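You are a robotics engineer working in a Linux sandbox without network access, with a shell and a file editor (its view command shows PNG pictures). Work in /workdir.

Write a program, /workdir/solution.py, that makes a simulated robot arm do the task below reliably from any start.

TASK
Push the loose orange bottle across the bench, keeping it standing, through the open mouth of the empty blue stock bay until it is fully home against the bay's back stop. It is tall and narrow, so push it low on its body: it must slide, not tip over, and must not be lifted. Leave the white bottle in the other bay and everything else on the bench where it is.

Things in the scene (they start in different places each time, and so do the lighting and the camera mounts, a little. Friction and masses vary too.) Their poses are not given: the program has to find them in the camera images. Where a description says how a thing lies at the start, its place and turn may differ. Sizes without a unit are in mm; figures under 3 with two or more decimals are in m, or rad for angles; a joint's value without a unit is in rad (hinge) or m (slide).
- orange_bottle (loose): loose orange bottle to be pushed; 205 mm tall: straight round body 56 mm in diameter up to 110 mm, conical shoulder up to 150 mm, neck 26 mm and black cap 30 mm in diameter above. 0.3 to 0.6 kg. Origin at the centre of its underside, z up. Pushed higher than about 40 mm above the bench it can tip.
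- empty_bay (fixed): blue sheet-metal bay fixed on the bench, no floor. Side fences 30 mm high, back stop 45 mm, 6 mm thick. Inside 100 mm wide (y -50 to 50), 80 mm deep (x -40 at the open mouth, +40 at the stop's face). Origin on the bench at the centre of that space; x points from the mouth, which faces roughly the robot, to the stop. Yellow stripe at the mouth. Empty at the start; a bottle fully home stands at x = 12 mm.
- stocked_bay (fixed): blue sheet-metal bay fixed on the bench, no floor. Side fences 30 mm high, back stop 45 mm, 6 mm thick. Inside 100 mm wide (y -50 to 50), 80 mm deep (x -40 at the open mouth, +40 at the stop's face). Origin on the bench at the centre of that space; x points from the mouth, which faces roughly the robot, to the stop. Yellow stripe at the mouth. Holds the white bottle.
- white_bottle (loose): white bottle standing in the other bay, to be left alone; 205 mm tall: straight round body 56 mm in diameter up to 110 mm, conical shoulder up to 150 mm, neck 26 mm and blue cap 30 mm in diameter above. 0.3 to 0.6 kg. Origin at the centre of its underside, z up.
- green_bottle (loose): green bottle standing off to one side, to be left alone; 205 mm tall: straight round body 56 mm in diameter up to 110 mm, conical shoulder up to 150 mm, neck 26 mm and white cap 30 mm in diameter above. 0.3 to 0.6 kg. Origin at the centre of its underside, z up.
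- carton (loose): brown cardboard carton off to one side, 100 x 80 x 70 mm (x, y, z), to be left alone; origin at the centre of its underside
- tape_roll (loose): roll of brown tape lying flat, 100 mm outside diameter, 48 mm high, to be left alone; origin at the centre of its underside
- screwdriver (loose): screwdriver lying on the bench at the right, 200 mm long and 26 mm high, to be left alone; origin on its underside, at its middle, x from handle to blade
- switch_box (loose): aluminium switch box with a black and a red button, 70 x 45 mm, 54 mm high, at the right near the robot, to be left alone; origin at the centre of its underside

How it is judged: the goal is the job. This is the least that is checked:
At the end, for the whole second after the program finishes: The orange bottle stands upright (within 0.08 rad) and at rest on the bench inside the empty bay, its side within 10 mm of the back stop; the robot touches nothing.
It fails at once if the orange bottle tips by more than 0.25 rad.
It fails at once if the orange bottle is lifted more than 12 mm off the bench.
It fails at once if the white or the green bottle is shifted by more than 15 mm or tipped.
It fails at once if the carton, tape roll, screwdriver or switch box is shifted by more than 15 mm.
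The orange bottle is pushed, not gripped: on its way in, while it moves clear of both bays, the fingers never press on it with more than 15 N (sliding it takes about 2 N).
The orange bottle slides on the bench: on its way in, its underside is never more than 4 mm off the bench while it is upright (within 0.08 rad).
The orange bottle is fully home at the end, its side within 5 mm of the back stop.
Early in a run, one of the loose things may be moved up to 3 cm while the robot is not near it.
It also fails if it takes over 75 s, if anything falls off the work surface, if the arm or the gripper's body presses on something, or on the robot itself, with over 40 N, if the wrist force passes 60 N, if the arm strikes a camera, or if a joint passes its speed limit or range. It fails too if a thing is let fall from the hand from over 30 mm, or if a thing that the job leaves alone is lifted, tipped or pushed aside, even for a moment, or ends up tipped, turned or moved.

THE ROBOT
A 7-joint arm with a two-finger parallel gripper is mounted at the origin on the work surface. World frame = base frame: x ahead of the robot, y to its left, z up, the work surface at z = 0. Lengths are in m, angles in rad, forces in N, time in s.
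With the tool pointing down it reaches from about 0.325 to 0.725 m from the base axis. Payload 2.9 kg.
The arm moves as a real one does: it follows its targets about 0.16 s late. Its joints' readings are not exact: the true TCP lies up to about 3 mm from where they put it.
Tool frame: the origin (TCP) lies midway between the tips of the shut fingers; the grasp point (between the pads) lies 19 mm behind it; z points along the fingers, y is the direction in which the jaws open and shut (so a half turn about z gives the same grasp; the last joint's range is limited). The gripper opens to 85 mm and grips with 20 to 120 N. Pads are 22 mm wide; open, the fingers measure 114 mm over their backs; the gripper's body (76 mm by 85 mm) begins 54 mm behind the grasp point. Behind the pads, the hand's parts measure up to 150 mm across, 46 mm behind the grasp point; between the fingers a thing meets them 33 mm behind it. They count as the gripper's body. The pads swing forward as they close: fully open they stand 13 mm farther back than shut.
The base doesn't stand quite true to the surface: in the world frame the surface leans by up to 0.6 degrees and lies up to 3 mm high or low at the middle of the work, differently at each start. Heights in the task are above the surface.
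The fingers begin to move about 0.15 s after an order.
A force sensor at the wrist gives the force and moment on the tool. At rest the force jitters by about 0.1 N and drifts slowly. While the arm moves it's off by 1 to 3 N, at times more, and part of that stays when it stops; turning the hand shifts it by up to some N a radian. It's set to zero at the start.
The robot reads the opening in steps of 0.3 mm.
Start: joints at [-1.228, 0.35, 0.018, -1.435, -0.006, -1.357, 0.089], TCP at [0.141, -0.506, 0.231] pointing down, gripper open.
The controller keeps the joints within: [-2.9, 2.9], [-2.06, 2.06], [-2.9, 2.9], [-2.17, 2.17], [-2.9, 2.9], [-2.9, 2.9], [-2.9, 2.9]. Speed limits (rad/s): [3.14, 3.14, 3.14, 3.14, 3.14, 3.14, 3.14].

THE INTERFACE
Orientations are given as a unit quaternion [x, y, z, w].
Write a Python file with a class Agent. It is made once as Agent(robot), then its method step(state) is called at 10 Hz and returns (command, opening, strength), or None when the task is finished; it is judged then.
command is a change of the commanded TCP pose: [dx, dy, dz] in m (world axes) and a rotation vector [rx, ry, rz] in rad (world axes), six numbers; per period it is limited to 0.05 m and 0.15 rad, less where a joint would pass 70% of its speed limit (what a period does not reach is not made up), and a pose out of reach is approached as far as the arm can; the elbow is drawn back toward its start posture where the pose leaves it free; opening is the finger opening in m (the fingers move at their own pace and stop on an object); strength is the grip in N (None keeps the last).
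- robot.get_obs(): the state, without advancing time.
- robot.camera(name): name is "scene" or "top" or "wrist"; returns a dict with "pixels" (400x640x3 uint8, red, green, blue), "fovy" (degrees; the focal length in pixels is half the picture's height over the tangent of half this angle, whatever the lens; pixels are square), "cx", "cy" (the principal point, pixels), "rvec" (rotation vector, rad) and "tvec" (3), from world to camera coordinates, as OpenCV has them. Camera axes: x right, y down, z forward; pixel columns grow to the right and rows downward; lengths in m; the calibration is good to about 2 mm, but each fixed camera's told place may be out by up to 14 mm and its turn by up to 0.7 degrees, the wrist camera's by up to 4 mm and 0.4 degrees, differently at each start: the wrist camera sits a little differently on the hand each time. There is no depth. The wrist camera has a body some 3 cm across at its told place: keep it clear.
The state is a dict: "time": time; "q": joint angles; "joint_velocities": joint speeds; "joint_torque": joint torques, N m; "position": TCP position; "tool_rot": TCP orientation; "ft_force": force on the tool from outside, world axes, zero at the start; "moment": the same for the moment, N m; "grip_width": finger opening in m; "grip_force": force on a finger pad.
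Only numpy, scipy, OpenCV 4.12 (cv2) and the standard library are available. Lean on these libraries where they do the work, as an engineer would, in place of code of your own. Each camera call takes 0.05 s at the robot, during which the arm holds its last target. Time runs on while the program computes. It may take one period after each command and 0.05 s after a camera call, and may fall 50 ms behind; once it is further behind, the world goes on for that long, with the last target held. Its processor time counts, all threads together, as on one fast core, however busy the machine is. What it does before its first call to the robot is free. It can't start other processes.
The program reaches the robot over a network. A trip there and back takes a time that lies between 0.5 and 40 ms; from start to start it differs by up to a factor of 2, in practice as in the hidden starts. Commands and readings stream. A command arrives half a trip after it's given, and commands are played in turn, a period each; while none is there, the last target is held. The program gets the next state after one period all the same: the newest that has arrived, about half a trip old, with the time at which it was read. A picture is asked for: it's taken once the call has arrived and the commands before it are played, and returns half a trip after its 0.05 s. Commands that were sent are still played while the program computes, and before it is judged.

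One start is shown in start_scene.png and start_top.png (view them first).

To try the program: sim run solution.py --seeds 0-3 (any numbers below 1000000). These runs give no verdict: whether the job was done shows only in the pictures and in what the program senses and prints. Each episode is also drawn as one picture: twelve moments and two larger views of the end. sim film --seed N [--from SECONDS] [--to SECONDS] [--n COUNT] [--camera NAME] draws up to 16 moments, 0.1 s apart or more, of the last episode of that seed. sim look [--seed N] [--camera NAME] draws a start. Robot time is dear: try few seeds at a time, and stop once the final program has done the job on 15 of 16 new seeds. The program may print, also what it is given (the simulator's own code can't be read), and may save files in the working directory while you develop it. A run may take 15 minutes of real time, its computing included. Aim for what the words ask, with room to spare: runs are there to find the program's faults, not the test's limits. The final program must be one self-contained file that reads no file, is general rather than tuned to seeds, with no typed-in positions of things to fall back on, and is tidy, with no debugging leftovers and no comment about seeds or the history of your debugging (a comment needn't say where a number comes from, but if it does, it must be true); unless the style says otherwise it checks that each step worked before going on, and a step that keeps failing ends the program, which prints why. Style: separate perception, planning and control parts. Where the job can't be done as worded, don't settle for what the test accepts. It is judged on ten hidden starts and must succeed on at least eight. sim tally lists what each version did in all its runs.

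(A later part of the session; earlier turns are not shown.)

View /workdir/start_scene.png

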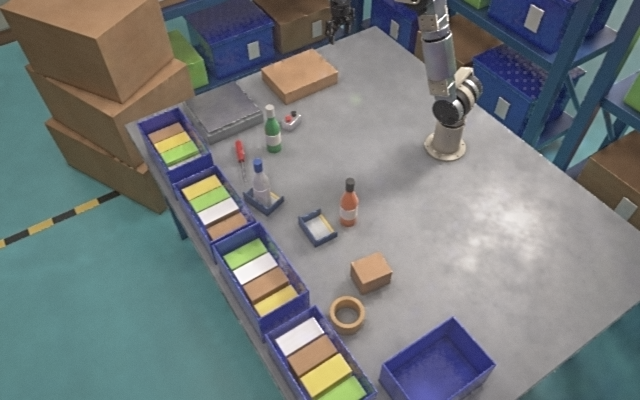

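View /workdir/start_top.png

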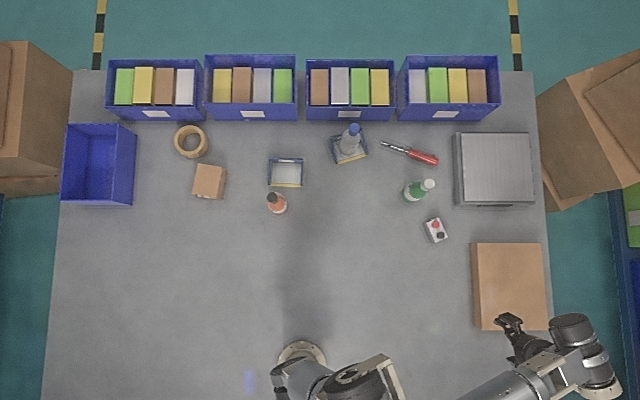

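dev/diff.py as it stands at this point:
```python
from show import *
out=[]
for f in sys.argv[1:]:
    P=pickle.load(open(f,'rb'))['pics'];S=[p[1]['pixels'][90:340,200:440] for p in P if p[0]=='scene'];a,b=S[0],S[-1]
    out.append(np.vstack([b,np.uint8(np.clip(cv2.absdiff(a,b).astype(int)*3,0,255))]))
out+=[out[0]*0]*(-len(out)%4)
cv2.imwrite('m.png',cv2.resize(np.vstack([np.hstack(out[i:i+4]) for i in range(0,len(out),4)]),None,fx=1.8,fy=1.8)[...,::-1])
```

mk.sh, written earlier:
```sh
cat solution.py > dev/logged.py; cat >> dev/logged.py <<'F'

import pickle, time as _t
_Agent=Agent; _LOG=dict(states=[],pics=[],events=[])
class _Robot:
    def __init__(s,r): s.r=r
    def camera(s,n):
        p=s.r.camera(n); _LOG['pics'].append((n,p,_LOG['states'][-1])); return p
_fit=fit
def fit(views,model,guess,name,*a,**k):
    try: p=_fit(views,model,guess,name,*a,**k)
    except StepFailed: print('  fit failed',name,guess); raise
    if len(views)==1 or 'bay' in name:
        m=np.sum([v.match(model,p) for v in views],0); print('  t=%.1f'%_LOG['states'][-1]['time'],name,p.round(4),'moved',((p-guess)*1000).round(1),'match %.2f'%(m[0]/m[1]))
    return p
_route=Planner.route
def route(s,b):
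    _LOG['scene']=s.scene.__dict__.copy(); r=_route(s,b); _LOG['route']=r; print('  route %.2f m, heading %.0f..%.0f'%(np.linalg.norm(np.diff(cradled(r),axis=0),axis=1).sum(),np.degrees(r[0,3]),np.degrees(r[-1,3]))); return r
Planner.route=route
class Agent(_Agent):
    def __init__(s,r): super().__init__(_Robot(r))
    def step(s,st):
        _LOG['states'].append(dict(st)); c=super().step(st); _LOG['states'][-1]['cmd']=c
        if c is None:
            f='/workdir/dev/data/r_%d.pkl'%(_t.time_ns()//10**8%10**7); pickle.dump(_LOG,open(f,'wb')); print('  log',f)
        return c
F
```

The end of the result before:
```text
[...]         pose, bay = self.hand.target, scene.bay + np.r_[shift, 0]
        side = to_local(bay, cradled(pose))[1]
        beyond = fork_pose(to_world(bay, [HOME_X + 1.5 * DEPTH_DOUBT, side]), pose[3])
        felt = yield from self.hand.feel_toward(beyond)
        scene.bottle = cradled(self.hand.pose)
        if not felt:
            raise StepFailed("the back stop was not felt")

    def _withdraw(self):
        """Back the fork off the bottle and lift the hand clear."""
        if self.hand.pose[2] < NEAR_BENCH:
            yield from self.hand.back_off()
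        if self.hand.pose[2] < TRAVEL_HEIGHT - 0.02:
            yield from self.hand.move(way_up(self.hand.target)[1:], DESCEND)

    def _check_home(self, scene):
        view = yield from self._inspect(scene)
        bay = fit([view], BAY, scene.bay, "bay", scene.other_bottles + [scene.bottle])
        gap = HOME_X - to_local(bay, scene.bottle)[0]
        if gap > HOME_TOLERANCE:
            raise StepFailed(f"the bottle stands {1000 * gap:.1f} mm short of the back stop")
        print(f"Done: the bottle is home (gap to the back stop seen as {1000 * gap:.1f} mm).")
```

```bash
cd /workdir; sh dev/mk.sh; sim run dev/logged.py --seeds 100-103 2>&1 | tee dev/out.txt; python3 dev/diff.py $(grep -o '/workdir/dev/data/r_.*pkl' dev/out.txt); sed -n '1,/^# The job/p' solution.py | head -c 22000 > /dev/null
```

View /workdir/m.png

```bash
cd /workdir; sed -n '1,/^# Planning/p' solution.py
```

```bash
cd /workdir; sed -n '/^# Planning/,/^# The job/p' solution.py; awk 'length>100{print FNR": "length}' solution.py
```

```text
seed 100: ran (52.7 s, 2.38 s of it while the program computed)
  peaks (forces smoothed over 0.04 s; joint_speed as a share of its limit): {'wrist_N': 38.87, 'joint_speed': 0.43}
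  printed:
      route 0.23 m, heading -105..15
    Trying again: the hand met a force of 30 N.
      route 0.38 m, heading -135..15
      t=43.4 bottle in the fork [ 0.5088 -0.3555] moved [-54.5 -64.4] match -0.07
    Trying again: the bottle is 84 mm out of the fork.
      t=50.4 orange bottle [ 0.5225 -0.34  ] moved [-2.5 -0. ] match 0.21
    Stopped: there is no free way to push the bottle into the bay.
      outside bay: max force 35.7 pad 17.1; z 0.0107..0.0278
      path error max 9.5
      log /workdir/dev/data/r_2225800.pkl
seed 101: ran (45.74 s, 1.62 s of it while the program computed)
  peaks (forces smoothed over 0.04 s; joint_speed as a share of its limit): {'wrist_N': 15.64, 'joint_speed': 0.41}
  printed:
      route 0.22 m, heading -120..0
    Done: the bottle is home (gap to the back stop seen as 0.9 mm).
      outside bay: max force 5.0 pad 1.7; z 0.0116..0.0217
      path error max 6.2
      log /workdir/dev/data/r_2225624.pkl
seed 102: ran (37.85 s, 1.43 s of it while the program computed)
  peaks (forces smoothed over 0.04 s; joint_speed as a share of its limit): {'wrist_N': 9.92, 'joint_speed': 0.23}
  printed:
      t=9.8 stocked bay [ 0.6813 -0.2048 -0.1235] moved [ -3.7   0.2 -43.5] match 0.63
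      route 0.21 m, heading -30..-15
      t=36.3 orange bottle [0.7151 0.0334] moved [ 5.1 -1.6] match 0.31
    Done: the bottle is home (gap to the back stop seen as -0.3 mm).
      outside bay: max force 3.7 pad 1.2; z 0.0129..0.0216
      path error max 5.1
      log /workdir/dev/data/r_2225502.pkl
seed 103: ran (43.23 s, 1.84 s of it while the program computed)
  peaks (forces smoothed over 0.04 s; joint_speed as a share of its limit): {'wrist_N': 9.47, 'joint_speed': 0.45}
  printed:
      route 0.36 m, heading -60..15
      t=24.5 bottle in the fork [ 0.5118 -0.0763] moved [-4.1  0.1] match 0.21
      t=27.9 bottle in the fork [ 0.5707 -0.185 ] moved [-4.1 -0.9] match 0.18
      t=32.8 bottle in the fork [ 0.6778 -0.1989] moved [-0.3 -3.9] match 0.14
    Done: the bottle is home (gap to the back stop seen as -0.8 mm).
      outside bay: max force 3.1 pad 1.0; z 0.0127..0.0196
      path error max 10.5
      log /workdir/dev/data/r_2225589.pkl
seed 100 drawn, picture: /workdir/pics/film_27_100.png
seed 101 drawn, picture: /workdir/pics/film_27_101.png
seed 102 drawn, picture: /workdir/pics/film_27_102.png
seed 103 drawn, picture: /workdir/pics/film_27_103.png
4 run
```

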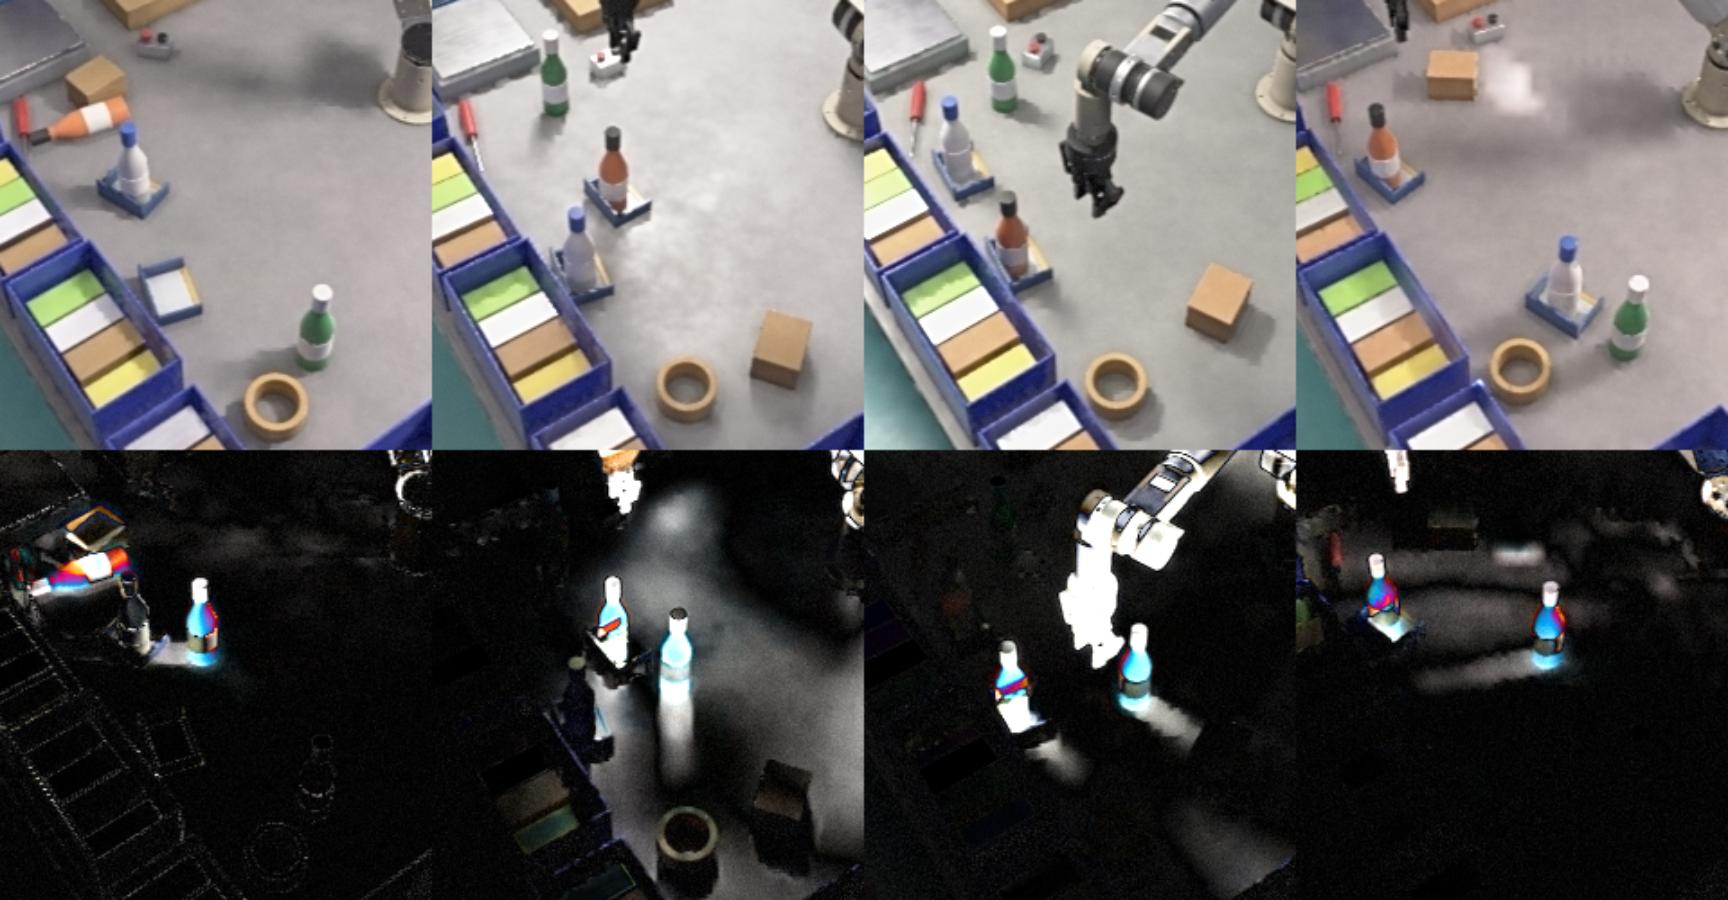

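```text
"""Push the orange bottle into the empty stock bay.

The half-open fingers form a fork that cradles the bottle low on its body. The hand leans back
from the bottle and swings round it to steer, so one continuous push takes the bottle home.

  Perception  fits models of the bays and bottles to the pictures and maps the other clutter.
  Planning    searches over bottle place and fork heading for a reachable, collision-free push.
  Control     moves the hand and watches the wrist force.
  Agent       runs the steps of the job and checks each of them.
"""
from dataclasses import dataclass

import cv2
import numpy as np
from scipy import ndimage, optimize, sparse
from scipy.sparse.csgraph import dijkstra
from scipy.spatial.transform import Rotation

cv2.setNumThreads(1)


class StepFailed(Exception):
    """A step of the job did not work; the message says why."""


# ======================================================================================
# Geometry (m, rad)
# ======================================================================================

BOTTLE_RADIUS, CAP_RADIUS = 0.028, 0.015
BODY_TOP, SHOULDER_TOP, BOTTLE_TOP = 0.110, 0.150, 0.205
BAY_HALF_DEPTH, BAY_HALF_WIDTH, BAY_WALL = 0.040, 0.050, 0.006
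FENCE_HEIGHT, STOP_HEIGHT = 0.030, 0.045
CARTON_HEIGHT = 0.070
HOME_X = BAY_HALF_DEPTH - BOTTLE_RADIUS

FORK_GAP = 0.040            # finger opening
FORK_TILT = np.radians(33)  # lean of the hand, enough to keep the wrist camera off the bottle
FORK_HEIGHT = 0.017         # of the TCP; the pads' upper corners touch about 8 mm higher
TIP_SETBACK = 0.003         # of the fingertips behind the TCP at this opening
PAD_HALF_WIDTH = 0.011
# Horizontal distance from the TCP to the axis of a bottle seated in the fork.
FORK_REACH = (np.sqrt(BOTTLE_RADIUS ** 2 - (FORK_GAP / 2) ** 2)
              + PAD_HALF_WIDTH * np.cos(FORK_TILT) - TIP_SETBACK * np.sin(FORK_TILT))

# Spheres (x, y, z, radius) in the tool frame that cover the hand at the fork's opening.
FINGER_SPHERES = np.array([(x, side * y, z, r) for side in (-1, 1) for x, y, z, r in [
    (-0.006, 0.023, -0.007, 0.007), (0.006, 0.023, -0.007, 0.007),
    (-0.005, 0.025, -0.020, 0.009), (0.005, 0.025, -0.020, 0.009),
    (-0.005, 0.027, -0.035, 0.011), (0.005, 0.027, -0.035, 0.011),
    (0, 0.024, -0.055, 0.018), (0, 0.018, -0.080, 0.022),
    (0, 0.041, -0.050, 0.014), (0, 0.047, -0.063, 0.015), (0, 0.053, -0.077, 0.016),
    (0, 0.056, -0.094, 0.017)]])
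BODY_SPHERES = np.array([(0, 0, -0.11, 0.042), (0, 0, -0.14, 0.042), (0, 0, -0.17, 0.040),
                         (0, 0, -0.21, 0.034), (0, 0, -0.24, 0.034), (0, 0, -0.27, 0.034),
                         (0, 0, -0.31, 0.040)])
CAMERA_SPHERE = np.array([0.069, 0.008, -0.141, 0.022])
HAND_SPHERES = np.vstack([FINGER_SPHERES, BODY_SPHERES, CAMERA_SPHERE])

SHOULDER = np.array([0, 0, 0.2278])
WRIST_LENGTH = 0.3128       # from the TCP back to the wrist joint
# The wrist motor sticks out from the tool axis. Its direction in the tool's xy plane follows
# from the swing, the hand's heading as measured from straight out (pairs, in degrees).
MOTOR_DIRECTION = np.radians([(-150, 105), (-60, 160), (-45, 178), (-30, 210), (0, 275),
                              (30, 348), (60, 370), (150, 420)])
MOTOR_SPHERES = np.array([(0.05, 0.0), (0.095, -0.3), (0.095, 0.3)])  # offset, turn from that
MOTOR_RADIUS = 0.042

# The part of the bench that is mapped, as a grid indexed [x, y].
MAP_CELL = 0.005
MAP_ORIGIN = np.array([0.15, -0.65])
MAP_SHAPE = (160, 260)
MAP_XY = MAP_ORIGIN + MAP_CELL * np.moveaxis(np.indices(MAP_SHAPE), 0, -1)


def unit(angle):
    return np.stack([np.cos(angle), np.sin(angle)], axis=-1)


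def wrap(angle):
    return (angle + np.pi) % (2 * np.pi) - np.pi


def turn(points, angle):
    """Points (..., 2 or 3) turned about the vertical; the angle broadcasts against them."""
    c, s = np.cos(angle), np.sin(angle)
    x, y = points[..., 0], points[..., 1]
    columns = [c * x - s * y, s * x + c * y] + ([points[..., 2]] if points.shape[-1] == 3 else [])
    return np.stack(np.broadcast_arrays(*columns), axis=-1)


def to_world(pose, points):
    """Points given in the frame of a thing at pose (x, y[, yaw])."""
    points = turn(np.asarray(points, float), pose[2] if len(pose) > 2 else 0.0)
    points[..., :2] += pose[:2]
    return points


def to_local(pose, xy):
    return turn(xy - pose[:2], -pose[2])


def hand_rotation(heading, tilt):
    """Fingers pointing down and toward the heading, jaws level, wrist camera uppermost."""
    angles = np.stack(np.broadcast_arrays(heading, -tilt, np.pi), axis=-1)
    return Rotation.from_euler("ZYX", angles)


def fork_pose(bottle, heading, back=0.0):
    """Hand pose (x, y, z, heading, tilt) that stands `back` short of cradling the bottle."""
    xy = bottle - (FORK_REACH + back) * unit(heading)
    columns = xy[..., 0], xy[..., 1], FORK_HEIGHT, heading, FORK_TILT
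    return np.stack(np.broadcast_arrays(*columns), axis=-1)


def cradled(pose):
    """The place of a bottle seated in the fork at this hand pose."""
    return pose[..., :2] + FORK_REACH * unit(pose[..., 3])


def bearing(xy):
    return np.arctan2(xy[..., 1], xy[..., 0])


def wrist_reach(poses):
    """Distance from the shoulder to the wrist at hand poses (n, 5)."""
    axis = hand_rotation(poses[:, 3], poses[:, 4]).apply([0, 0, 1])
    return np.linalg.norm(poses[:, :3] - WRIST_LENGTH * axis - SHOULDER, axis=1)


# ======================================================================================
# Perception
# ======================================================================================

# Hue (degrees), hue tolerance, and the saturation at which a pixel is half believed.
COLOURS = {"orange": (15, 8, 0.19), "green": (132, 25, 0.16), "blue": (223, 13, 0.15),
           "yellow": (40, 12, 0.17), "red": (358, 9, 0.25), "any": (0, 360, 0.15)}
# Standing turn of the wrist camera against its told pose, in camera axes; found by making
# overlapping views of the bays agree.
WRIST_CAMERA_TURN = Rotation.from_rotvec([0.0, 0.009, -0.009])


def frustum(z0, r0, z1, r1):
    ring = unit(np.linspace(0, 2 * np.pi, 32, endpoint=False))
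    return np.vstack([np.c_[r * ring, np.full(len(ring), z)] for z, r in ((z0, r0), (z1, r1))])


def box(xs, ys, zs):
    return np.array([(x, y, z) for x in xs for y in ys for z in zs])


def bottle_model(body, cap):
    """A model is a list of (colour or None, convex solid), in drawing order from below."""
    label_bottom, label_top, cap_bottom, r = 0.035, 0.085, 0.162, BOTTLE_RADIUS
    return [(body, frustum(0, r, label_bottom, r)),
            (None, frustum(label_bottom, r + 0.0005, label_top, r + 0.0005)),
            (body, frustum(label_top, r, BODY_TOP, r)),
            (body, frustum(BODY_TOP, r, SHOULDER_TOP, 0.013)),
            (body, frustum(SHOULDER_TOP, 0.013, cap_bottom, 0.013)),
            (cap, frustum(cap_bottom, CAP_RADIUS, BOTTLE_TOP, CAP_RADIUS))]


def bay_model():
    d, w, t = BAY_HALF_DEPTH, BAY_HALF_WIDTH, BAY_WALL
    return [("yellow", box((-d, -d + 0.010), (-w - t, w + t), (0,))),
            ("blue", box((-d, d), (w, w + t), (0, FENCE_HEIGHT))),
            ("blue", box((-d, d), (-w - t, -w), (0, FENCE_HEIGHT))),
            ("blue", box((d, d + t), (-w - t, w + t), (0, STOP_HEIGHT)))]


ORANGE_BOTTLE = bottle_model("orange", None)
GREEN_BOTTLE = bottle_model("green", None)
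WHITE_BOTTLE = bottle_model(None, "blue")
BAY = bay_model()


class View:
    """A calibrated picture; a wrist picture comes with the robot's state.
    Evidence for a colour runs from -1 to 1 and is 0 where the fingers are in the way."""

    def __init__(self, picture, state=None):
        pixels = picture["pixels"].astype(np.float32) / 255
        self.shape = pixels.shape[:2]
        self.focal = self.shape[0] / 2 / np.tan(np.radians(picture["fovy"]) / 2)
        self.centre = np.array([picture["cx"], picture["cy"]], float)
        self.rotation = Rotation.from_rotvec(np.ravel(picture["rvec"])).as_matrix()
        self.translation = np.ravel(picture["tvec"])
        self.place = -self.rotation.T @ self.translation
        self.hsv = cv2.cvtColor(self._white_balanced(pixels), cv2.COLOR_RGB2HSV)
        self.visible = np.ones(self.shape, np.float32)
        self._evidence = {}
        if state is not None:
            self.rotation = WRIST_CAMERA_TURN.inv().as_matrix() @ self.rotation
            self.translation = -self.rotation @ self.place
            self._hide_fingers(state)

    @staticmethod
    def _white_balanced(pixels):
        sample = pixels[::4, ::4].reshape(-1, 3)
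        high, low = sample.max(axis=1), sample.min(axis=1)
        grey = sample[(high > 0.25) & (high - low < 0.16 * high)]
        if len(grey) < 100:
            return pixels
        tint = np.median(grey / grey.mean(axis=1, keepdims=True), axis=0)
        return pixels / tint.astype(np.float32)

    def _hide_fingers(self, state):
        tool = Rotation.from_quat(state["tool_rot"])
        ball = Rotation.create_group("I").apply([0.36, 0.48, 0.8])
        solids = [(None, state["position"] + tool.apply(s[:3] + s[3] * ball))
                  for s in FINGER_SPHERES]
        self.visible[self.silhouette(solids, (0, 0), grow=10)] = 0

    def evidence(self, colour):
        if colour not in self._evidence:
            hue, tolerance, saturation = COLOURS[colour]
            h, s, v = cv2.split(self.hsv)
            off = np.abs((h - hue + 180) % 360 - 180)
            belief = (np.clip((tolerance - off) / 4 + 0.5, 0, 1)
                      * np.clip(s / saturation - 0.5, 0, 1)
                      * np.clip((s * v - 0.02) / 0.02, 0, 1))
            self._evidence[colour] = (2 * belief - 1) * self.visible
        return self._evidence[colour]

    def outline(self, points):
        """The pixel outline of the part of a convex solid that is in front of the camera."""
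        local = points @ self.rotation.T + self.translation
        local = local[local[:, 2] > 0.01]
        if len(local) < 3:
            return None
        pixels = self.focal * local[:, :2] / local[:, 2:] + self.centre
        return cv2.convexHull(pixels.astype(np.float32))[:, 0]

    def silhouette(self, model, pose, grow):
        mask = np.zeros(self.shape, np.uint8)
        for _, solid in model:
            outline = self.outline(to_world(pose, solid))
            if outline is not None:
                cv2.fillConvexPoly(mask, np.int32(np.round(outline)), 1)
        return cv2.dilate(mask, np.ones((2 * grow + 1,) * 2, np.uint8)) > 0

    def hidden_by(self, bottles):
        """Pixel weights that leave out what the bottles at these places cover."""
        weight = np.ones(self.shape, np.float32)
        for place in bottles:
            weight[self.silhouette(WHITE_BOTTLE, place, grow=2)] = 0
        return weight

    def match(self, model, pose, weight=None):
        """Summed evidence under the model's coloured parts, and their visible area (pixels)."""
        parts = [(colour, self.outline(to_world(pose, solid))) for colour, solid in model]
        parts = [part for part in parts if part[1] is not None]
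        if not parts:
            return 0.0, 0.0
        corners = np.vstack([outline for _, outline in parts])
        low = np.maximum(corners.min(axis=0).astype(int) - 2, 0)
        high = np.minimum(corners.max(axis=0).astype(int) + 3, self.shape[::-1])
        if np.any(high <= low):
            return 0.0, 0.0
        window = np.s_[low[1]:high[1], low[0]:high[0]]
        size = high - low
        zoom = int(np.clip(300 / size.max(), 1, 4))
        score = area = 0.0
        for wanted in sorted({colour for colour, _ in parts if colour}):
            drawing = np.zeros(zoom * size[::-1], np.uint8)
            for colour, outline in parts:
                polygon = np.int32(((outline - low + 0.5) * zoom - 0.5) * 16)
                cv2.fillConvexPoly(drawing, polygon, 255 * (colour == wanted), shift=4)
            drawing = cv2.resize(drawing, size, interpolation=cv2.INTER_AREA)
            cover = drawing * self.visible[window] / 255
            if weight is not None:
                cover *= weight[window]
            score += float(np.sum(cover * self.evidence(wanted)[window]))
            area += float(cover.sum())
        return score, area

    def overhead(self, image, z):
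        """The image as it lies on the map grid at height z; 0 outside the picture."""
        intrinsic = np.array([[self.focal, 0, self.centre[0]],
                              [0, self.focal, self.centre[1]], [0, 0, 1]])
        origin = self.rotation @ np.r_[MAP_ORIGIN, z] + self.translation
        plane = np.c_[self.rotation[:, 1] * MAP_CELL, self.rotation[:, 0] * MAP_CELL, origin]
        return cv2.warpPerspective(image, intrinsic @ plane, MAP_SHAPE[::-1],
                                   flags=cv2.INTER_LINEAR | cv2.WARP_INVERSE_MAP)


def climb(score, start, steps):
    """The local maximum of score near start, found to about a fiftieth of the given steps."""
    start, n = np.asarray(start, float), len(start)
    result = optimize.minimize(
        lambda u: -score(start + u * steps), np.zeros(n), method="Nelder-Mead",
        options={"initial_simplex": np.vstack([np.eye(n), -np.ones(n) / 2]),
                 "xatol": 0.02, "fatol": np.inf, "maxfev": 120})
    return start + result.x * steps


def refine(views, model, guess, bottles=()):
    """The best pose of a model near a guess, ignoring what the given bottles cover,
    and whether it matches the pictures."""
    weights = [view.hidden_by(bottles) for view in views]

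    def total(pose):
        return np.sum([view.match(model, pose, w) for view, w in zip(views, weights)], axis=0)

    pose = climb(lambda p: total(p)[0], guess, np.array([0.006, 0.006, 0.08])[:len(guess)])
    score, area = total(pose)
    return pose, area > 60 and score > -0.1 * area


def fit(views, model, guess, name, bottles=()):
    pose, matches = refine(views, model, guess, bottles)
    if not matches:
        raise StepFailed(f"the {name} was not recognised in the pictures")
    return pose


def bay_shift(view, scene):
    """How far from its surveyed place a close view shows the empty bay; None if mostly hidden."""
    bottles = scene.other_bottles + [scene.bottle]
    weight = view.hidden_by(bottles)
    shift = climb(lambda d: view.match(BAY, scene.bay + np.r_[d, 0], weight)[0], [0, 0], 0.004)
    score, area = view.match(BAY, scene.bay + np.r_[shift, 0], weight)
    return shift if area > 2500 and score > 0.25 * area and np.linalg.norm(shift) < 0.015 else None


def steepest(views, pose):
    """The two views from most nearly above a place; calibration errors matter least in them."""
    return sorted(views, key=lambda view: np.linalg.norm(view.place[:2] - pose[:2]))[:2]


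def colour_map(views, colour, heights):
    """Belief (0 to 1) in a colour on the map grid, averaged over views and heights."""
    layers = [sum(v.overhead((v.evidence(colour) + v.visible) / 2, z) for v in views)
              / (sum(v.overhead(v.visible, z) for v in views) + 0.5) for z in heights]
    return np.mean(layers, axis=0)


def peak(score):
    cell = np.unravel_index(np.argmax(score), MAP_SHAPE)
    return MAP_XY[cell], cell


def spot_bottle(views, colour, near=None):
    """Rough place of the bottle with this body colour, anywhere or near a known place."""
    score = colour_map(views, colour, (0.005, 0.02, 0.09, 0.10, 0.115, 0.13))
    score = ndimage.gaussian_filter(score, 0.012 / MAP_CELL)
    if near is not None:
        score[np.linalg.norm(MAP_XY - near, axis=-1) > 0.08] = -1
    return peak(score)[0]


def spot_bays(views):
    """Rough poses of the two bays, by matching their walls and stripe on the map grid."""
    yaws = np.arange(-0.8, 0.81, 0.08)
    half = 16
    offsets = MAP_CELL * (np.moveaxis(np.indices((2 * half + 1,) * 2), 0, -1) - half)
    scores = np.zeros((len(yaws),) + MAP_SHAPE)
    for colour, solid in BAY:
        low, high = solid.min(axis=0), solid.max(axis=0)
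        layer = np.float32(colour_map(views, colour, [0.7 * high[2]]))
        for score, yaw in zip(scores, yaws):
            local = turn(offsets, -yaw)
            outside = np.maximum(low[:2] - local, local - high[:2]).max(axis=-1)
            part, surround = outside < 0.001, (outside > 0.008) & (outside < 0.018)
            kernel = part / part.sum() - surround / surround.sum()
            score += cv2.filter2D(layer, -1, np.float32(kernel))
    best, poses = scores.max(axis=0), []
    for _ in range(2):
        xy, cell = peak(best)
        poses.append(np.r_[xy, yaws[np.argmax(scores[:, cell[0], cell[1]])]])
        best[np.linalg.norm(MAP_XY - xy, axis=-1) < 0.085] = -np.inf
    return poses


def register(view, things):
    """Shift a fixed camera's picture so that it agrees with things of known (model, pose)."""
    def score(centre):
        view.centre = centre
        return sum(view.match(model, pose)[0] for model, pose in things)

    shifts = view.centre + np.mgrid[-12:13:3, -12:13:3].reshape(2, -1).T
    view.centre = climb(score, max(shifts, key=score), np.array([2.0, 2.0]))


def carve_clutter(views):
    """Height map of coloured things: the space that no view shows to be bare grey bench."""
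    bare = []
    for view in views:
        coloured = np.uint8(view.evidence("any") > 0)
        solid = ndimage.binary_fill_holes(cv2.dilate(coloured, np.ones((3, 3), np.uint8)))
        bare.append(view.visible * ~solid)
    heights, standing = np.zeros(MAP_SHAPE), np.ones(MAP_SHAPE, bool)
    for z in np.arange(0.01, BOTTLE_TOP, 0.01):
        for view, mask in zip(views, bare):
            standing &= view.overhead(mask, z) < 0.5
        heights[standing] = z + 0.005
    return heights


def add_red_things(heights, views):
    """The switch box and the screwdriver are mostly grey: cover them from their red parts."""
    button = ndimage.gaussian_filter(colour_map(views, "red", [0.05]), 1)
    handle = colour_map(views, "red", [0.013]) > 0.4
    labels, count = ndimage.label(handle)
    if count:
        cells = MAP_XY[labels == 1 + np.argmax(np.bincount(labels[handle])[1:])]
        middle = cells.mean(axis=0)
        axis = np.linalg.svd(cells - middle, full_matrices=False)[2][0]
        local = np.abs(to_local(np.r_[middle, np.arctan2(axis[1], axis[0])], MAP_XY))
        tool = (local[..., 0] < 0.155) & (local[..., 1] < 0.015)
        heights[tool] = np.maximum(heights[tool], 0.026)
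        button[ndimage.binary_dilation(tool, iterations=6)] = 0
    switch = np.linalg.norm(MAP_XY - peak(button)[0], axis=-1) < 0.06
    heights[switch] = np.maximum(heights[switch], 0.054)


def others_moved(before, after, bottle):
    """Whether two top views differ within the arm's reach, apart from the orange bottle."""
    change = np.abs(cv2.blur(after.evidence("any") - before.evidence("any"), (3, 3))) > 1.4
    change = after.overhead(np.float32(change), 0.05) > 0.5
    change &= (np.abs(MAP_XY - (0.53, 0)) < (0.23, 0.48)).all(axis=-1)
    change &= np.linalg.norm(MAP_XY - bottle, axis=-1) > 0.08
    return np.count_nonzero(change) > 12


@dataclass
class Scene:
    bottle: np.ndarray          # x, y of the orange bottle
    bay: np.ndarray             # x, y, yaw of the empty bay
    stocked_bay: np.ndarray
    other_bottles: list         # x, y of each
    clutter: np.ndarray         # heights on the map grid


def perceive(wrist_views, fixed_views):
    """Find everything. The wrist camera is the more exact; the fixed ones are tied to it."""
    bays = spot_bays(wrist_views)
    homes = [to_world(bay, [HOME_X, 0]) for bay in bays]
    caps = [np.sum([v.match(WHITE_BOTTLE, home) for v in wrist_views + fixed_views], axis=0)
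            for home in homes]
    stocked = int(np.argmax([score / (area + 1) for score, area in caps]))
    bay, stocked_bay, white = bays[1 - stocked], bays[stocked], homes[stocked]
    for view in fixed_views:
        register(view, [(BAY, bay), (BAY, stocked_bay), (WHITE_BOTTLE, white)])

    views = wrist_views + fixed_views
    white = fit(views, WHITE_BOTTLE, white, "white bottle")
    green = fit(views, GREEN_BOTTLE, spot_bottle(views, "green"), "green bottle")
    # The orange bottle may have been moved between the views; it gets a closer look later.
    orange, _ = refine(views, ORANGE_BOTTLE, spot_bottle(views, "orange"))
    bottles = [white, green, orange]
    bay = fit(steepest(wrist_views, bay), BAY, bay, "empty bay", bottles)
    stocked_bay = fit(steepest(wrist_views, stocked_bay), BAY, stocked_bay, "stocked bay", bottles)

    clutter = carve_clutter(views)
    for place in bottles:
        clutter[np.linalg.norm(MAP_XY - place, axis=-1) < BOTTLE_RADIUS + 0.025] = 0
    for pose in (bay, stocked_bay):
        outside = np.abs(to_local(pose, MAP_XY)) - (BAY_HALF_DEPTH, BAY_HALF_WIDTH)
        clutter[np.all(outside < 0.022, axis=-1)] = 0
    clutter = ndimage.grey_opening(clutter, size=3)     # drop specks
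    clutter = ndimage.grey_closing(clutter, size=11)    # fill hollows and grey labels
    labels, _ = ndimage.label(clutter)
    small = np.bincount(labels.ravel()) * MAP_CELL ** 2 < 0.03
    clutter[small[labels]] = CARTON_HEIGHT              # the taller of carton and tape roll
    add_red_things(clutter, views)
    return Scene(orange, bay, stocked_bay, [white, green], clutter)


# ======================================================================================
# Planning
```

```text
# Planning
# ======================================================================================

TRAVEL_HEIGHT = 0.25        # of the TCP, clear of the bottles
STAND_OFF = 0.020           # the fork comes down and goes up this far short of the bottle
DEPTH_DOUBT = 0.012         # in where the back stop is, as seen from above
PUSH_CONE = np.radians(30)  # push direction off the heading; the fork holds up to 45 degrees
FINISH_CONE = np.radians(38)  # the same for the short, slow push against the back stop
# Obstacles are grown by these margins; a route may use up GRAZE of them where it must.
BAY_MARGIN, CLUTTER_MARGIN, BOTTLE_MARGIN, GRAZE = 0.003, 0.005, 0.008, 0.0035
# Distance from the shoulder to the wrist: what the arm can do, and what it does with ease.
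REACH_LIMITS, REACH_EASY = (0.305, 0.797), (0.37, 0.76)
MAX_SWING = np.radians(155)  # of the heading from straight out, for the last joint's range
LEG_LENGTH, ENTRY_LENGTH = 0.20, 0.11   # longest push between two looks, and the last one
# Steps of place and heading in the search: coarse first, fine for tight spots.
LATTICES = ((0.010, np.radians(15)), (0.007, np.radians(7.5)))

# The hand swings over the bench to the left and comes back; a picture is taken after each move.
SURVEY_MOVES = [[np.r_[0.5 * unit(b), 0.31, b, 0.26] for b in bearings]
                for bearings in ((-0.9, -0.45, 0.0, 0.45), (0.0,), (-0.45,))]


def inspection_pose(scene):
    """Hand upright with the wrist camera above and beside the bottle, away from the others.
    From straight above, glare hides the bottle's colour."""
    heading = bearing(scene.bottle)
    sides = [scene.bottle + side * unit(heading + np.pi / 2) for side in (-0.13, 0.13)]
    camera = max(sides, key=lambda xy: np.linalg.norm(scene.other_bottles - xy, axis=1).min())
    return np.r_[camera - (CAMERA_SPHERE[0] + 0.01) * unit(heading), TRAVEL_HEIGHT, heading, 0]


def way_up(low):
    """Hand poses from a low one to travel height: first straight up, then turning upright."""
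    return np.array([low, np.r_[low[:2], np.maximum(low[2], 0.06), low[3:]], np.r_[low[:2], TRAVEL_HEIGHT, low[3], 0]])


class Planner:
    """Plans pushes through a scene."""

    def __init__(self, scene):
        self.scene = scene
        heights = self._obstacle_heights(scene)
        levels = np.arange(0, 0.3, MAP_CELL)
        occupied = levels < heights[..., None] + np.where(heights > 0, MAP_CELL / 2, 0)[..., None]
        self.distance = ndimage.distance_transform_edt(~occupied, MAP_CELL) - MAP_CELL / 4

    @staticmethod
    def _obstacle_heights(scene):
        grow = 2 * round(CLUTTER_MARGIN / MAP_CELL) + 1
        heights = ndimage.grey_dilation(scene.clutter, size=grow)
        for place in scene.other_bottles:
            radius = np.linalg.norm(MAP_XY - place, axis=-1) - BOTTLE_MARGIN
            profile = np.interp(radius, [CAP_RADIUS, CAP_RADIUS + 0.001, BOTTLE_RADIUS],
                                [BOTTLE_TOP + BOTTLE_MARGIN, SHOULDER_TOP, BODY_TOP], right=0)
            heights = np.maximum(heights, profile)
        for pose in (scene.bay, scene.stocked_bay):
            local = to_local(pose, MAP_XY)
            for _, solid in BAY:
                low, high = solid.min(axis=0), solid.max(axis=0)
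                inside = np.maximum(low[:2] - local, local - high[:2]).max(axis=-1) < BAY_MARGIN
                heights[inside] = np.maximum(heights[inside], high[2])
        return heights

    def _clearance(self, points):
        cells = (points - np.r_[MAP_ORIGIN, 0]) / MAP_CELL
        return ndimage.map_coordinates(self.distance, np.moveaxis(cells, -1, 0), order=1,
                                       mode="nearest")

    def _hand_clearance(self, poses):
        tool = hand_rotation(poses[:, 3], poses[:, 4]).as_matrix().transpose(0, 2, 1)
        direction = np.interp(poses[:, 3] - bearing(poses), *MOTOR_DIRECTION.T)
        motor = MOTOR_SPHERES[:, :1] * unit(direction[:, None] + MOTOR_SPHERES[:, 1])
        motor = np.insert(motor, 2, -WRIST_LENGTH, axis=2)
        gaps = [self._clearance(poses[:, None, :3] + centres @ tool) - radii for centres, radii in
                ((HAND_SPHERES[:, :3], HAND_SPHERES[:, 3]), (motor, MOTOR_RADIUS))]
        return np.hstack(gaps).min(axis=1)

    def _hand_penalty(self, poses):
        """Extra cost per metre at hand poses (n, 5); infinite if blocked or out of reach."""
        reach, swing = wrist_reach(poses), np.abs(poses[:, 3] - bearing(poses))
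        possible = (reach > REACH_LIMITS[0]) & (reach < REACH_LIMITS[1]) & (swing < MAX_SWING)
        clearance = np.full(len(poses), -1.0)
        if possible.any():
            clearance[possible] = self._hand_clearance(poses[possible])
        strain = np.interp(reach, [REACH_LIMITS[0], *REACH_EASY, REACH_LIMITS[1]], [1, 0, 0, 1])
        penalty = (3 * strain ** 2 + 8 * np.clip(1 - clearance / 0.025, 0, None) ** 2
                   + 30 * np.clip(1 - clearance / 0.005, 0, None) ** 2)
        return np.where(clearance > -GRAZE, penalty, np.inf)

    def _bottle_clearance(self, xy):
        return self._clearance(np.c_[xy, np.zeros(len(xy))]) - BOTTLE_RADIUS

    def _bottle_penalty(self, xy):
        clearance = self._bottle_clearance(xy)
        penalty = 12 * np.clip(1 - clearance / 0.025, 0, None) ** 2
        return np.where(clearance > -2 * GRAZE, penalty, np.inf)

    def caution(self, poses):
        """Factors by which to slow down at fork poses, so that a touch would be a light one."""
        clearance = np.minimum(self._hand_clearance(poses), self._bottle_clearance(cradled(poses)))
        return ndimage.maximum_filter1d(np.interp(clearance, [0.004, 0.013], [3.5, 1]), 7)

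    def _approach_cost(self, bottle, heading):
        corners = way_up(fork_pose(bottle, heading, STAND_OFF))
        poses = np.vstack([np.linspace(a, b, 12) for a, b in zip(corners, corners[1:])])
        return 0.04 * self._hand_penalty(poses).max()

    def _finish_cost(self, xy, heading):
        """Cost of the straight push home from states just inside the bay; else infinite."""
        bay = self.scene.bay
        x, y = to_local(bay, xy).T
        askew = np.abs(heading - bay[2])
        ready = (x > -0.012) & (x < HOME_X + 0.01) & (np.abs(y) < 0.019) & (askew < FINISH_CONE)
        cost = np.full(len(xy), np.inf)
        if ready.any():
            home = to_world(bay, np.c_[np.full(ready.sum(), HOME_X), y[ready]])
            cost[ready] = (3 * np.abs(y[ready]) + 0.05 * askew[ready]
                           + 0.02 * self._hand_penalty(fork_pose(home, heading[ready])))
        return cost

    @staticmethod
    def _graph(penalty, headings, cell):
        """Moves between lattice states [x, y, heading]: pushes within the cone, and swings."""
        swing = np.full(len(headings), 0.06 * (headings[1] - headings[0]))
        moves = [((0, 0, side), swing) for side in (-1, 1)]
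        for step in np.mgrid[-2:3, -2:3].reshape(2, -1).T:
            if np.gcd(*step) == 1:
                off = np.abs(wrap(bearing(step) - headings)) / PUSH_CONE
                length = cell * np.linalg.norm(step) * (1 + 0.5 * off ** 2)
                moves.append(((*step, 0), np.where(off < 1.001, length, np.inf)))
        free = np.nonzero(np.isfinite(penalty))
        padded = np.pad(penalty, 2, constant_values=np.inf)
        sources, targets, costs = [], [], []
        for step, length in moves:
            after = tuple(index + d for index, d in zip(free, step))
            mean = (penalty[free] + padded[tuple(index + 2 for index in after)]) / 2
            cost = length[free[2]] * (1 + mean)
            keep = np.isfinite(cost)
            sources.append(np.ravel_multi_index([i[keep] for i in free], penalty.shape))
            targets.append(np.ravel_multi_index([i[keep] for i in after], penalty.shape))
            costs.append(cost[keep])
        edges = np.concatenate(costs), (np.concatenate(sources), np.concatenate(targets))
        return sparse.csr_matrix(edges, shape=(penalty.size,) * 2)

    def _search(self, bottle, cell, turn_step):
        """The cheapest chain of lattice states (x, y, heading) into the bay, or None."""
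        ends = np.array([bottle, self.scene.bay[:2]])
        low = np.floor((ends.min(axis=0) - (0.16, 0.12) - bottle) / cell)
        high = np.ceil((ends.max(axis=0) + (0.05, 0.12) - bottle) / cell)
        xs, ys = (bottle[i] + cell * np.arange(low[i], high[i] + 1) for i in range(2))
        headings = np.arange(-np.pi, np.pi + turn_step / 2, turn_step)
        lattice = np.stack(np.meshgrid(xs, ys, headings, indexing="ij"), axis=-1)
        states = lattice.reshape(-1, 3)
        xy, heading = states[:, :2], states[:, 2]
        penalty = self._bottle_penalty(xy)
        free = np.isfinite(penalty)
        penalty[free] += self._hand_penalty(fork_pose(xy[free], heading[free]))
        graph = self._graph(penalty.reshape(lattice.shape[:3]), headings, cell)

        starts = np.flatnonzero((np.linalg.norm(xy - bottle, axis=1) < 1e-6) & np.isfinite(penalty))
        approach = np.array([self._approach_cost(bottle, h) for h in heading[starts]])
        entry = np.isfinite(approach)
        # One extra node, the hand in the air, leads to each heading at which it can come down.
        air = len(states)
        graph.resize(air + 1, air + 1)
        descents = approach[entry] + 0.01, (np.full(entry.sum(), air), starts[entry])
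        graph = graph + sparse.csr_matrix(descents, shape=graph.shape)
        travel, before = dijkstra(graph, indices=air, return_predecessors=True)
        total = travel[:air] + self._finish_cost(xy, heading)
        if np.isinf(total.min()):
            return None
        path = [np.argmin(total)]
        while before[path[-1]] != air:
            path.append(before[path[-1]])
        return states[path[::-1]]

    def route(self, bottle):
        """Hand poses that push the bottle from its place to just short of the back stop."""
        for cell, turn_step in LATTICES:
            path = self._search(bottle, cell, turn_step)
            if path is not None:
                break
        else:
            raise StepFailed("there is no free way to push the bottle into the bay")
        x, y = to_local(self.scene.bay, path[-1, :2])
        if x < HOME_X - DEPTH_DOUBT:
            last = to_world(self.scene.bay, [HOME_X - DEPTH_DOUBT, y])
            path = np.vstack([path, np.r_[last, path[-1, 2]]])
        path = self._smoothed(path)
        return fork_pose(path[:, :2], path[:, 2])

    @staticmethod
    def _smoothed(path):
        """The lattice path with its corners rounded and its ends kept."""
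        if len(path) < 2:
            return path
        fine = ndimage.zoom(path, (4, 1), order=1)
        padded = np.pad(fine, ((20, 20), (0, 0)), mode="reflect", reflect_type="odd")
        return ndimage.gaussian_filter1d(padded, 4, axis=0)[20:-20]


def split_into_legs(route):
    """Index ranges of the route, between which to look; the last one is the way into the bay."""
    steps = np.linalg.norm(np.diff(cradled(route), axis=0), axis=1)
    along = np.r_[0, np.cumsum(steps)]
    lead_in = along[-1] - ENTRY_LENGTH
    cuts = np.linspace(0, lead_in, int(lead_in / LEG_LENGTH) + 2)[1:] if lead_in > 0.02 else []
    return np.split(np.arange(len(route)), np.searchsorted(along, cuts))


# ======================================================================================
# Control
# ======================================================================================

PERIOD = 0.1
SETTLE_STEPS = 4
NEAR_BENCH = 0.035          # TCP height below which the fork may touch the bottle
FOLDED_SLOWDOWN = 2.0


@dataclass(frozen=True)
class Pace:
    speed: float        # m/s
    turn_rate: float    # rad/s
    ramp: float         # s to get up to speed


TRAVEL = Pace(0.35, 1.2, 0.5)
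DESCEND = Pace(0.12, 0.6, 0.4)
PUSH = Pace(0.05, 0.6, 0.4)
SEAT = Pace(0.025, 0.3, 0.3)
FEEL = Pace(0.006, 0.1, 0.1)

COLLISION_FORCE = 13.0      # N; sliding the bottle takes a few
RECOIL_STEPS = 7            # periods of motion that are undone at once after a collision
STOP_FORCE = 4.0            # N above the sliding force, once the bottle meets the back stop
# Friction makes the leaning fingers drag the bottle down or up. Outside this band of upward
# force on the hand (N), the hand gives way by EASE_GAIN (m per N and period) up to EASE_LIMIT.
EASE_BAND, EASE_GAIN, EASE_LIMIT = (-1.0, 2.0), 0.00008, 0.003
# Joint friction pulls the hand off its path. Near the bench, this share of the error beyond the
# deadband is taken out each period, allowing for the arm's delay (in periods).
TRIM_GAIN, TRIM_DEADBAND, ARM_DELAY = 0.15, 0.0015, 2.3


class Hand:
    """Moves the hand through poses (x, y, z, heading, tilt). Moves are generators of commands."""

    def __init__(self):
        self.state = None
        self.target = None          # the pose last commanded, without the easing
        self.eased = 0.0            # height by which the hand has given way
        self.trail = []             # the positions aimed at in this move, latest last
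        self.force_zero = np.zeros(3)
        self.sliding_force = 0.0    # typical horizontal force during the last push

    @property
    def pose(self):
        position = np.asarray(self.state["position"])
        heading, pitch, _ = Rotation.from_quat(self.state["tool_rot"]).as_euler("ZYX")
        return np.r_[position, bearing(position) + wrap(heading - bearing(position)), -pitch]

    @property
    def force(self):
        return self.state["ft_force"] - self.force_zero

    def zero_force(self):
        self.force_zero = np.array(self.state["ft_force"])

    def hold(self, steps):
        for _ in range(steps):
            yield np.zeros(6)

    @staticmethod
    def _timed(poses, pace, caution=1.0):
        """The path through the poses, sampled once a period, with gentle starts and stops."""
        change = np.diff(poses, axis=0)
        durations = np.hypot(np.linalg.norm(change[:, :3], axis=1) / pace.speed,
                             np.linalg.norm(change[:, 3:], axis=1) / pace.turn_rate)
        # With the elbow at its limit, small moves of the hand take large ones of the joints.
        folded = np.interp(wrist_reach(poses[1:]), [0.35, 0.43], [FOLDED_SLOWDOWN, 1])
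        durations *= np.maximum(folded, caution)
        times = np.r_[0, np.cumsum(durations)]
        steps, ramp = int(times[-1] / PERIOD) + 1, round(pace.ramp / PERIOD)
        rate = np.convolve(np.ones(steps), np.hanning(ramp + 2)[1:-1])
        clock = times[-1] * np.r_[0, np.cumsum(rate)] / rate.sum()
        return np.stack([np.interp(clock, times, column) for column in poses.T], axis=1)

    def _turn_to(self, pose):
        return hand_rotation(*pose[3:]) * Rotation.from_quat(self.state["tool_rot"]).inv()

    def _make_up_lost_motion(self):
        """Commands are relative, and what the arm could not follow is lost: start afresh."""
        pose = self.pose
        if (self.target is None or np.linalg.norm(pose[:3] - self.target[:3]) > 0.006
                or self._turn_to(self.target).magnitude() > 0.03):
            self.target, self.eased = pose, 0.0
            yield np.r_[0, 0, 0, self._turn_to(pose).as_rotvec()]

    def _advance(self, pose, trim=True):
        """The command that takes the target to the next pose."""
        correction = np.zeros(3)
        if pose[2] < NEAR_BENCH:
            excess = self.force[2] - np.clip(self.force[2], *EASE_BAND)
            self.eased = np.clip(self.eased + EASE_GAIN * excess, -EASE_LIMIT, EASE_LIMIT)
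            if trim and self.trail[-3][2] < NEAR_BENCH:
                due = self.trail[-2] + (ARM_DELAY - 2) * (self.trail[-3] - self.trail[-2])
                error = due - self.state["position"]
                correction = TRIM_GAIN * (error - np.clip(error, -TRIM_DEADBAND, TRIM_DEADBAND))
        else:
            self.eased = 0.0
        self.trail.append(pose[:3] + (0, 0, self.eased))
        swing = hand_rotation(*pose[3:]) * hand_rotation(*self.target[3:]).inv()
        self.target = pose
        return np.r_[self.trail[-1] - self.trail[-2] + correction, swing.as_rotvec()]

    def _path(self, poses, pace, caution=1.0):
        """Begin a move: its poses, one per period, with a pause at the end."""
        self.trail = [self.target[:3] + (0, 0, self.eased)] * 3
        path = self._timed(np.vstack([self.target, poses]), pace, caution)
        return np.vstack([path[1:]] + [path[-1]] * SETTLE_STEPS)

    def move(self, poses, pace, caution=1.0):
        """Go through the poses and settle. Fails on a collision or if the arm leaves the path."""
        yield from self._make_up_lost_motion()
        passed, forces = [self.target], []
        for pose in self._path(poses, pace, caution):
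            yield self._advance(pose)
            passed.append(pose)
            forces.append(np.linalg.norm(self.force[:2]))
            force = np.linalg.norm(self.force)
            if force > COLLISION_FORCE:
                yield self._advance(passed[max(len(passed) - RECOIL_STEPS, 0)], trim=False)
                yield from self.hold(SETTLE_STEPS)
                raise StepFailed(f"the hand met a force of {force:.0f} N")
            stray = np.linalg.norm(self.trail[-7:] - self.state["position"], axis=1).min()
            if stray > 0.012 + 0.08 * pace.speed:
                raise StepFailed(f"the arm strayed {1000 * stray:.0f} mm from its path")
        self.sliding_force = np.median(forces)
        askew = self._turn_to(self.target).magnitude()
        if askew > 0.1:
            raise StepFailed(f"the hand fell {askew:.2f} rad short of its turn")

    def feel_toward(self, pose):
        """Push on slowly until something stops the bottle; tell whether it did."""
        for step in self._path([pose], FEEL):
            yield self._advance(step)
            if np.linalg.norm(self.force[:2]) > self.sliding_force + STOP_FORCE:
                return True
        return False

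    def back_off(self):
        """Draw the fork straight back, which releases whatever it presses on."""
        behind = fork_pose(cradled(self.target), self.target[3], STAND_OFF)
        for step in self._path([behind], SEAT):
            yield self._advance(step, trim=False)


# ======================================================================================
# The job
504: 119
```

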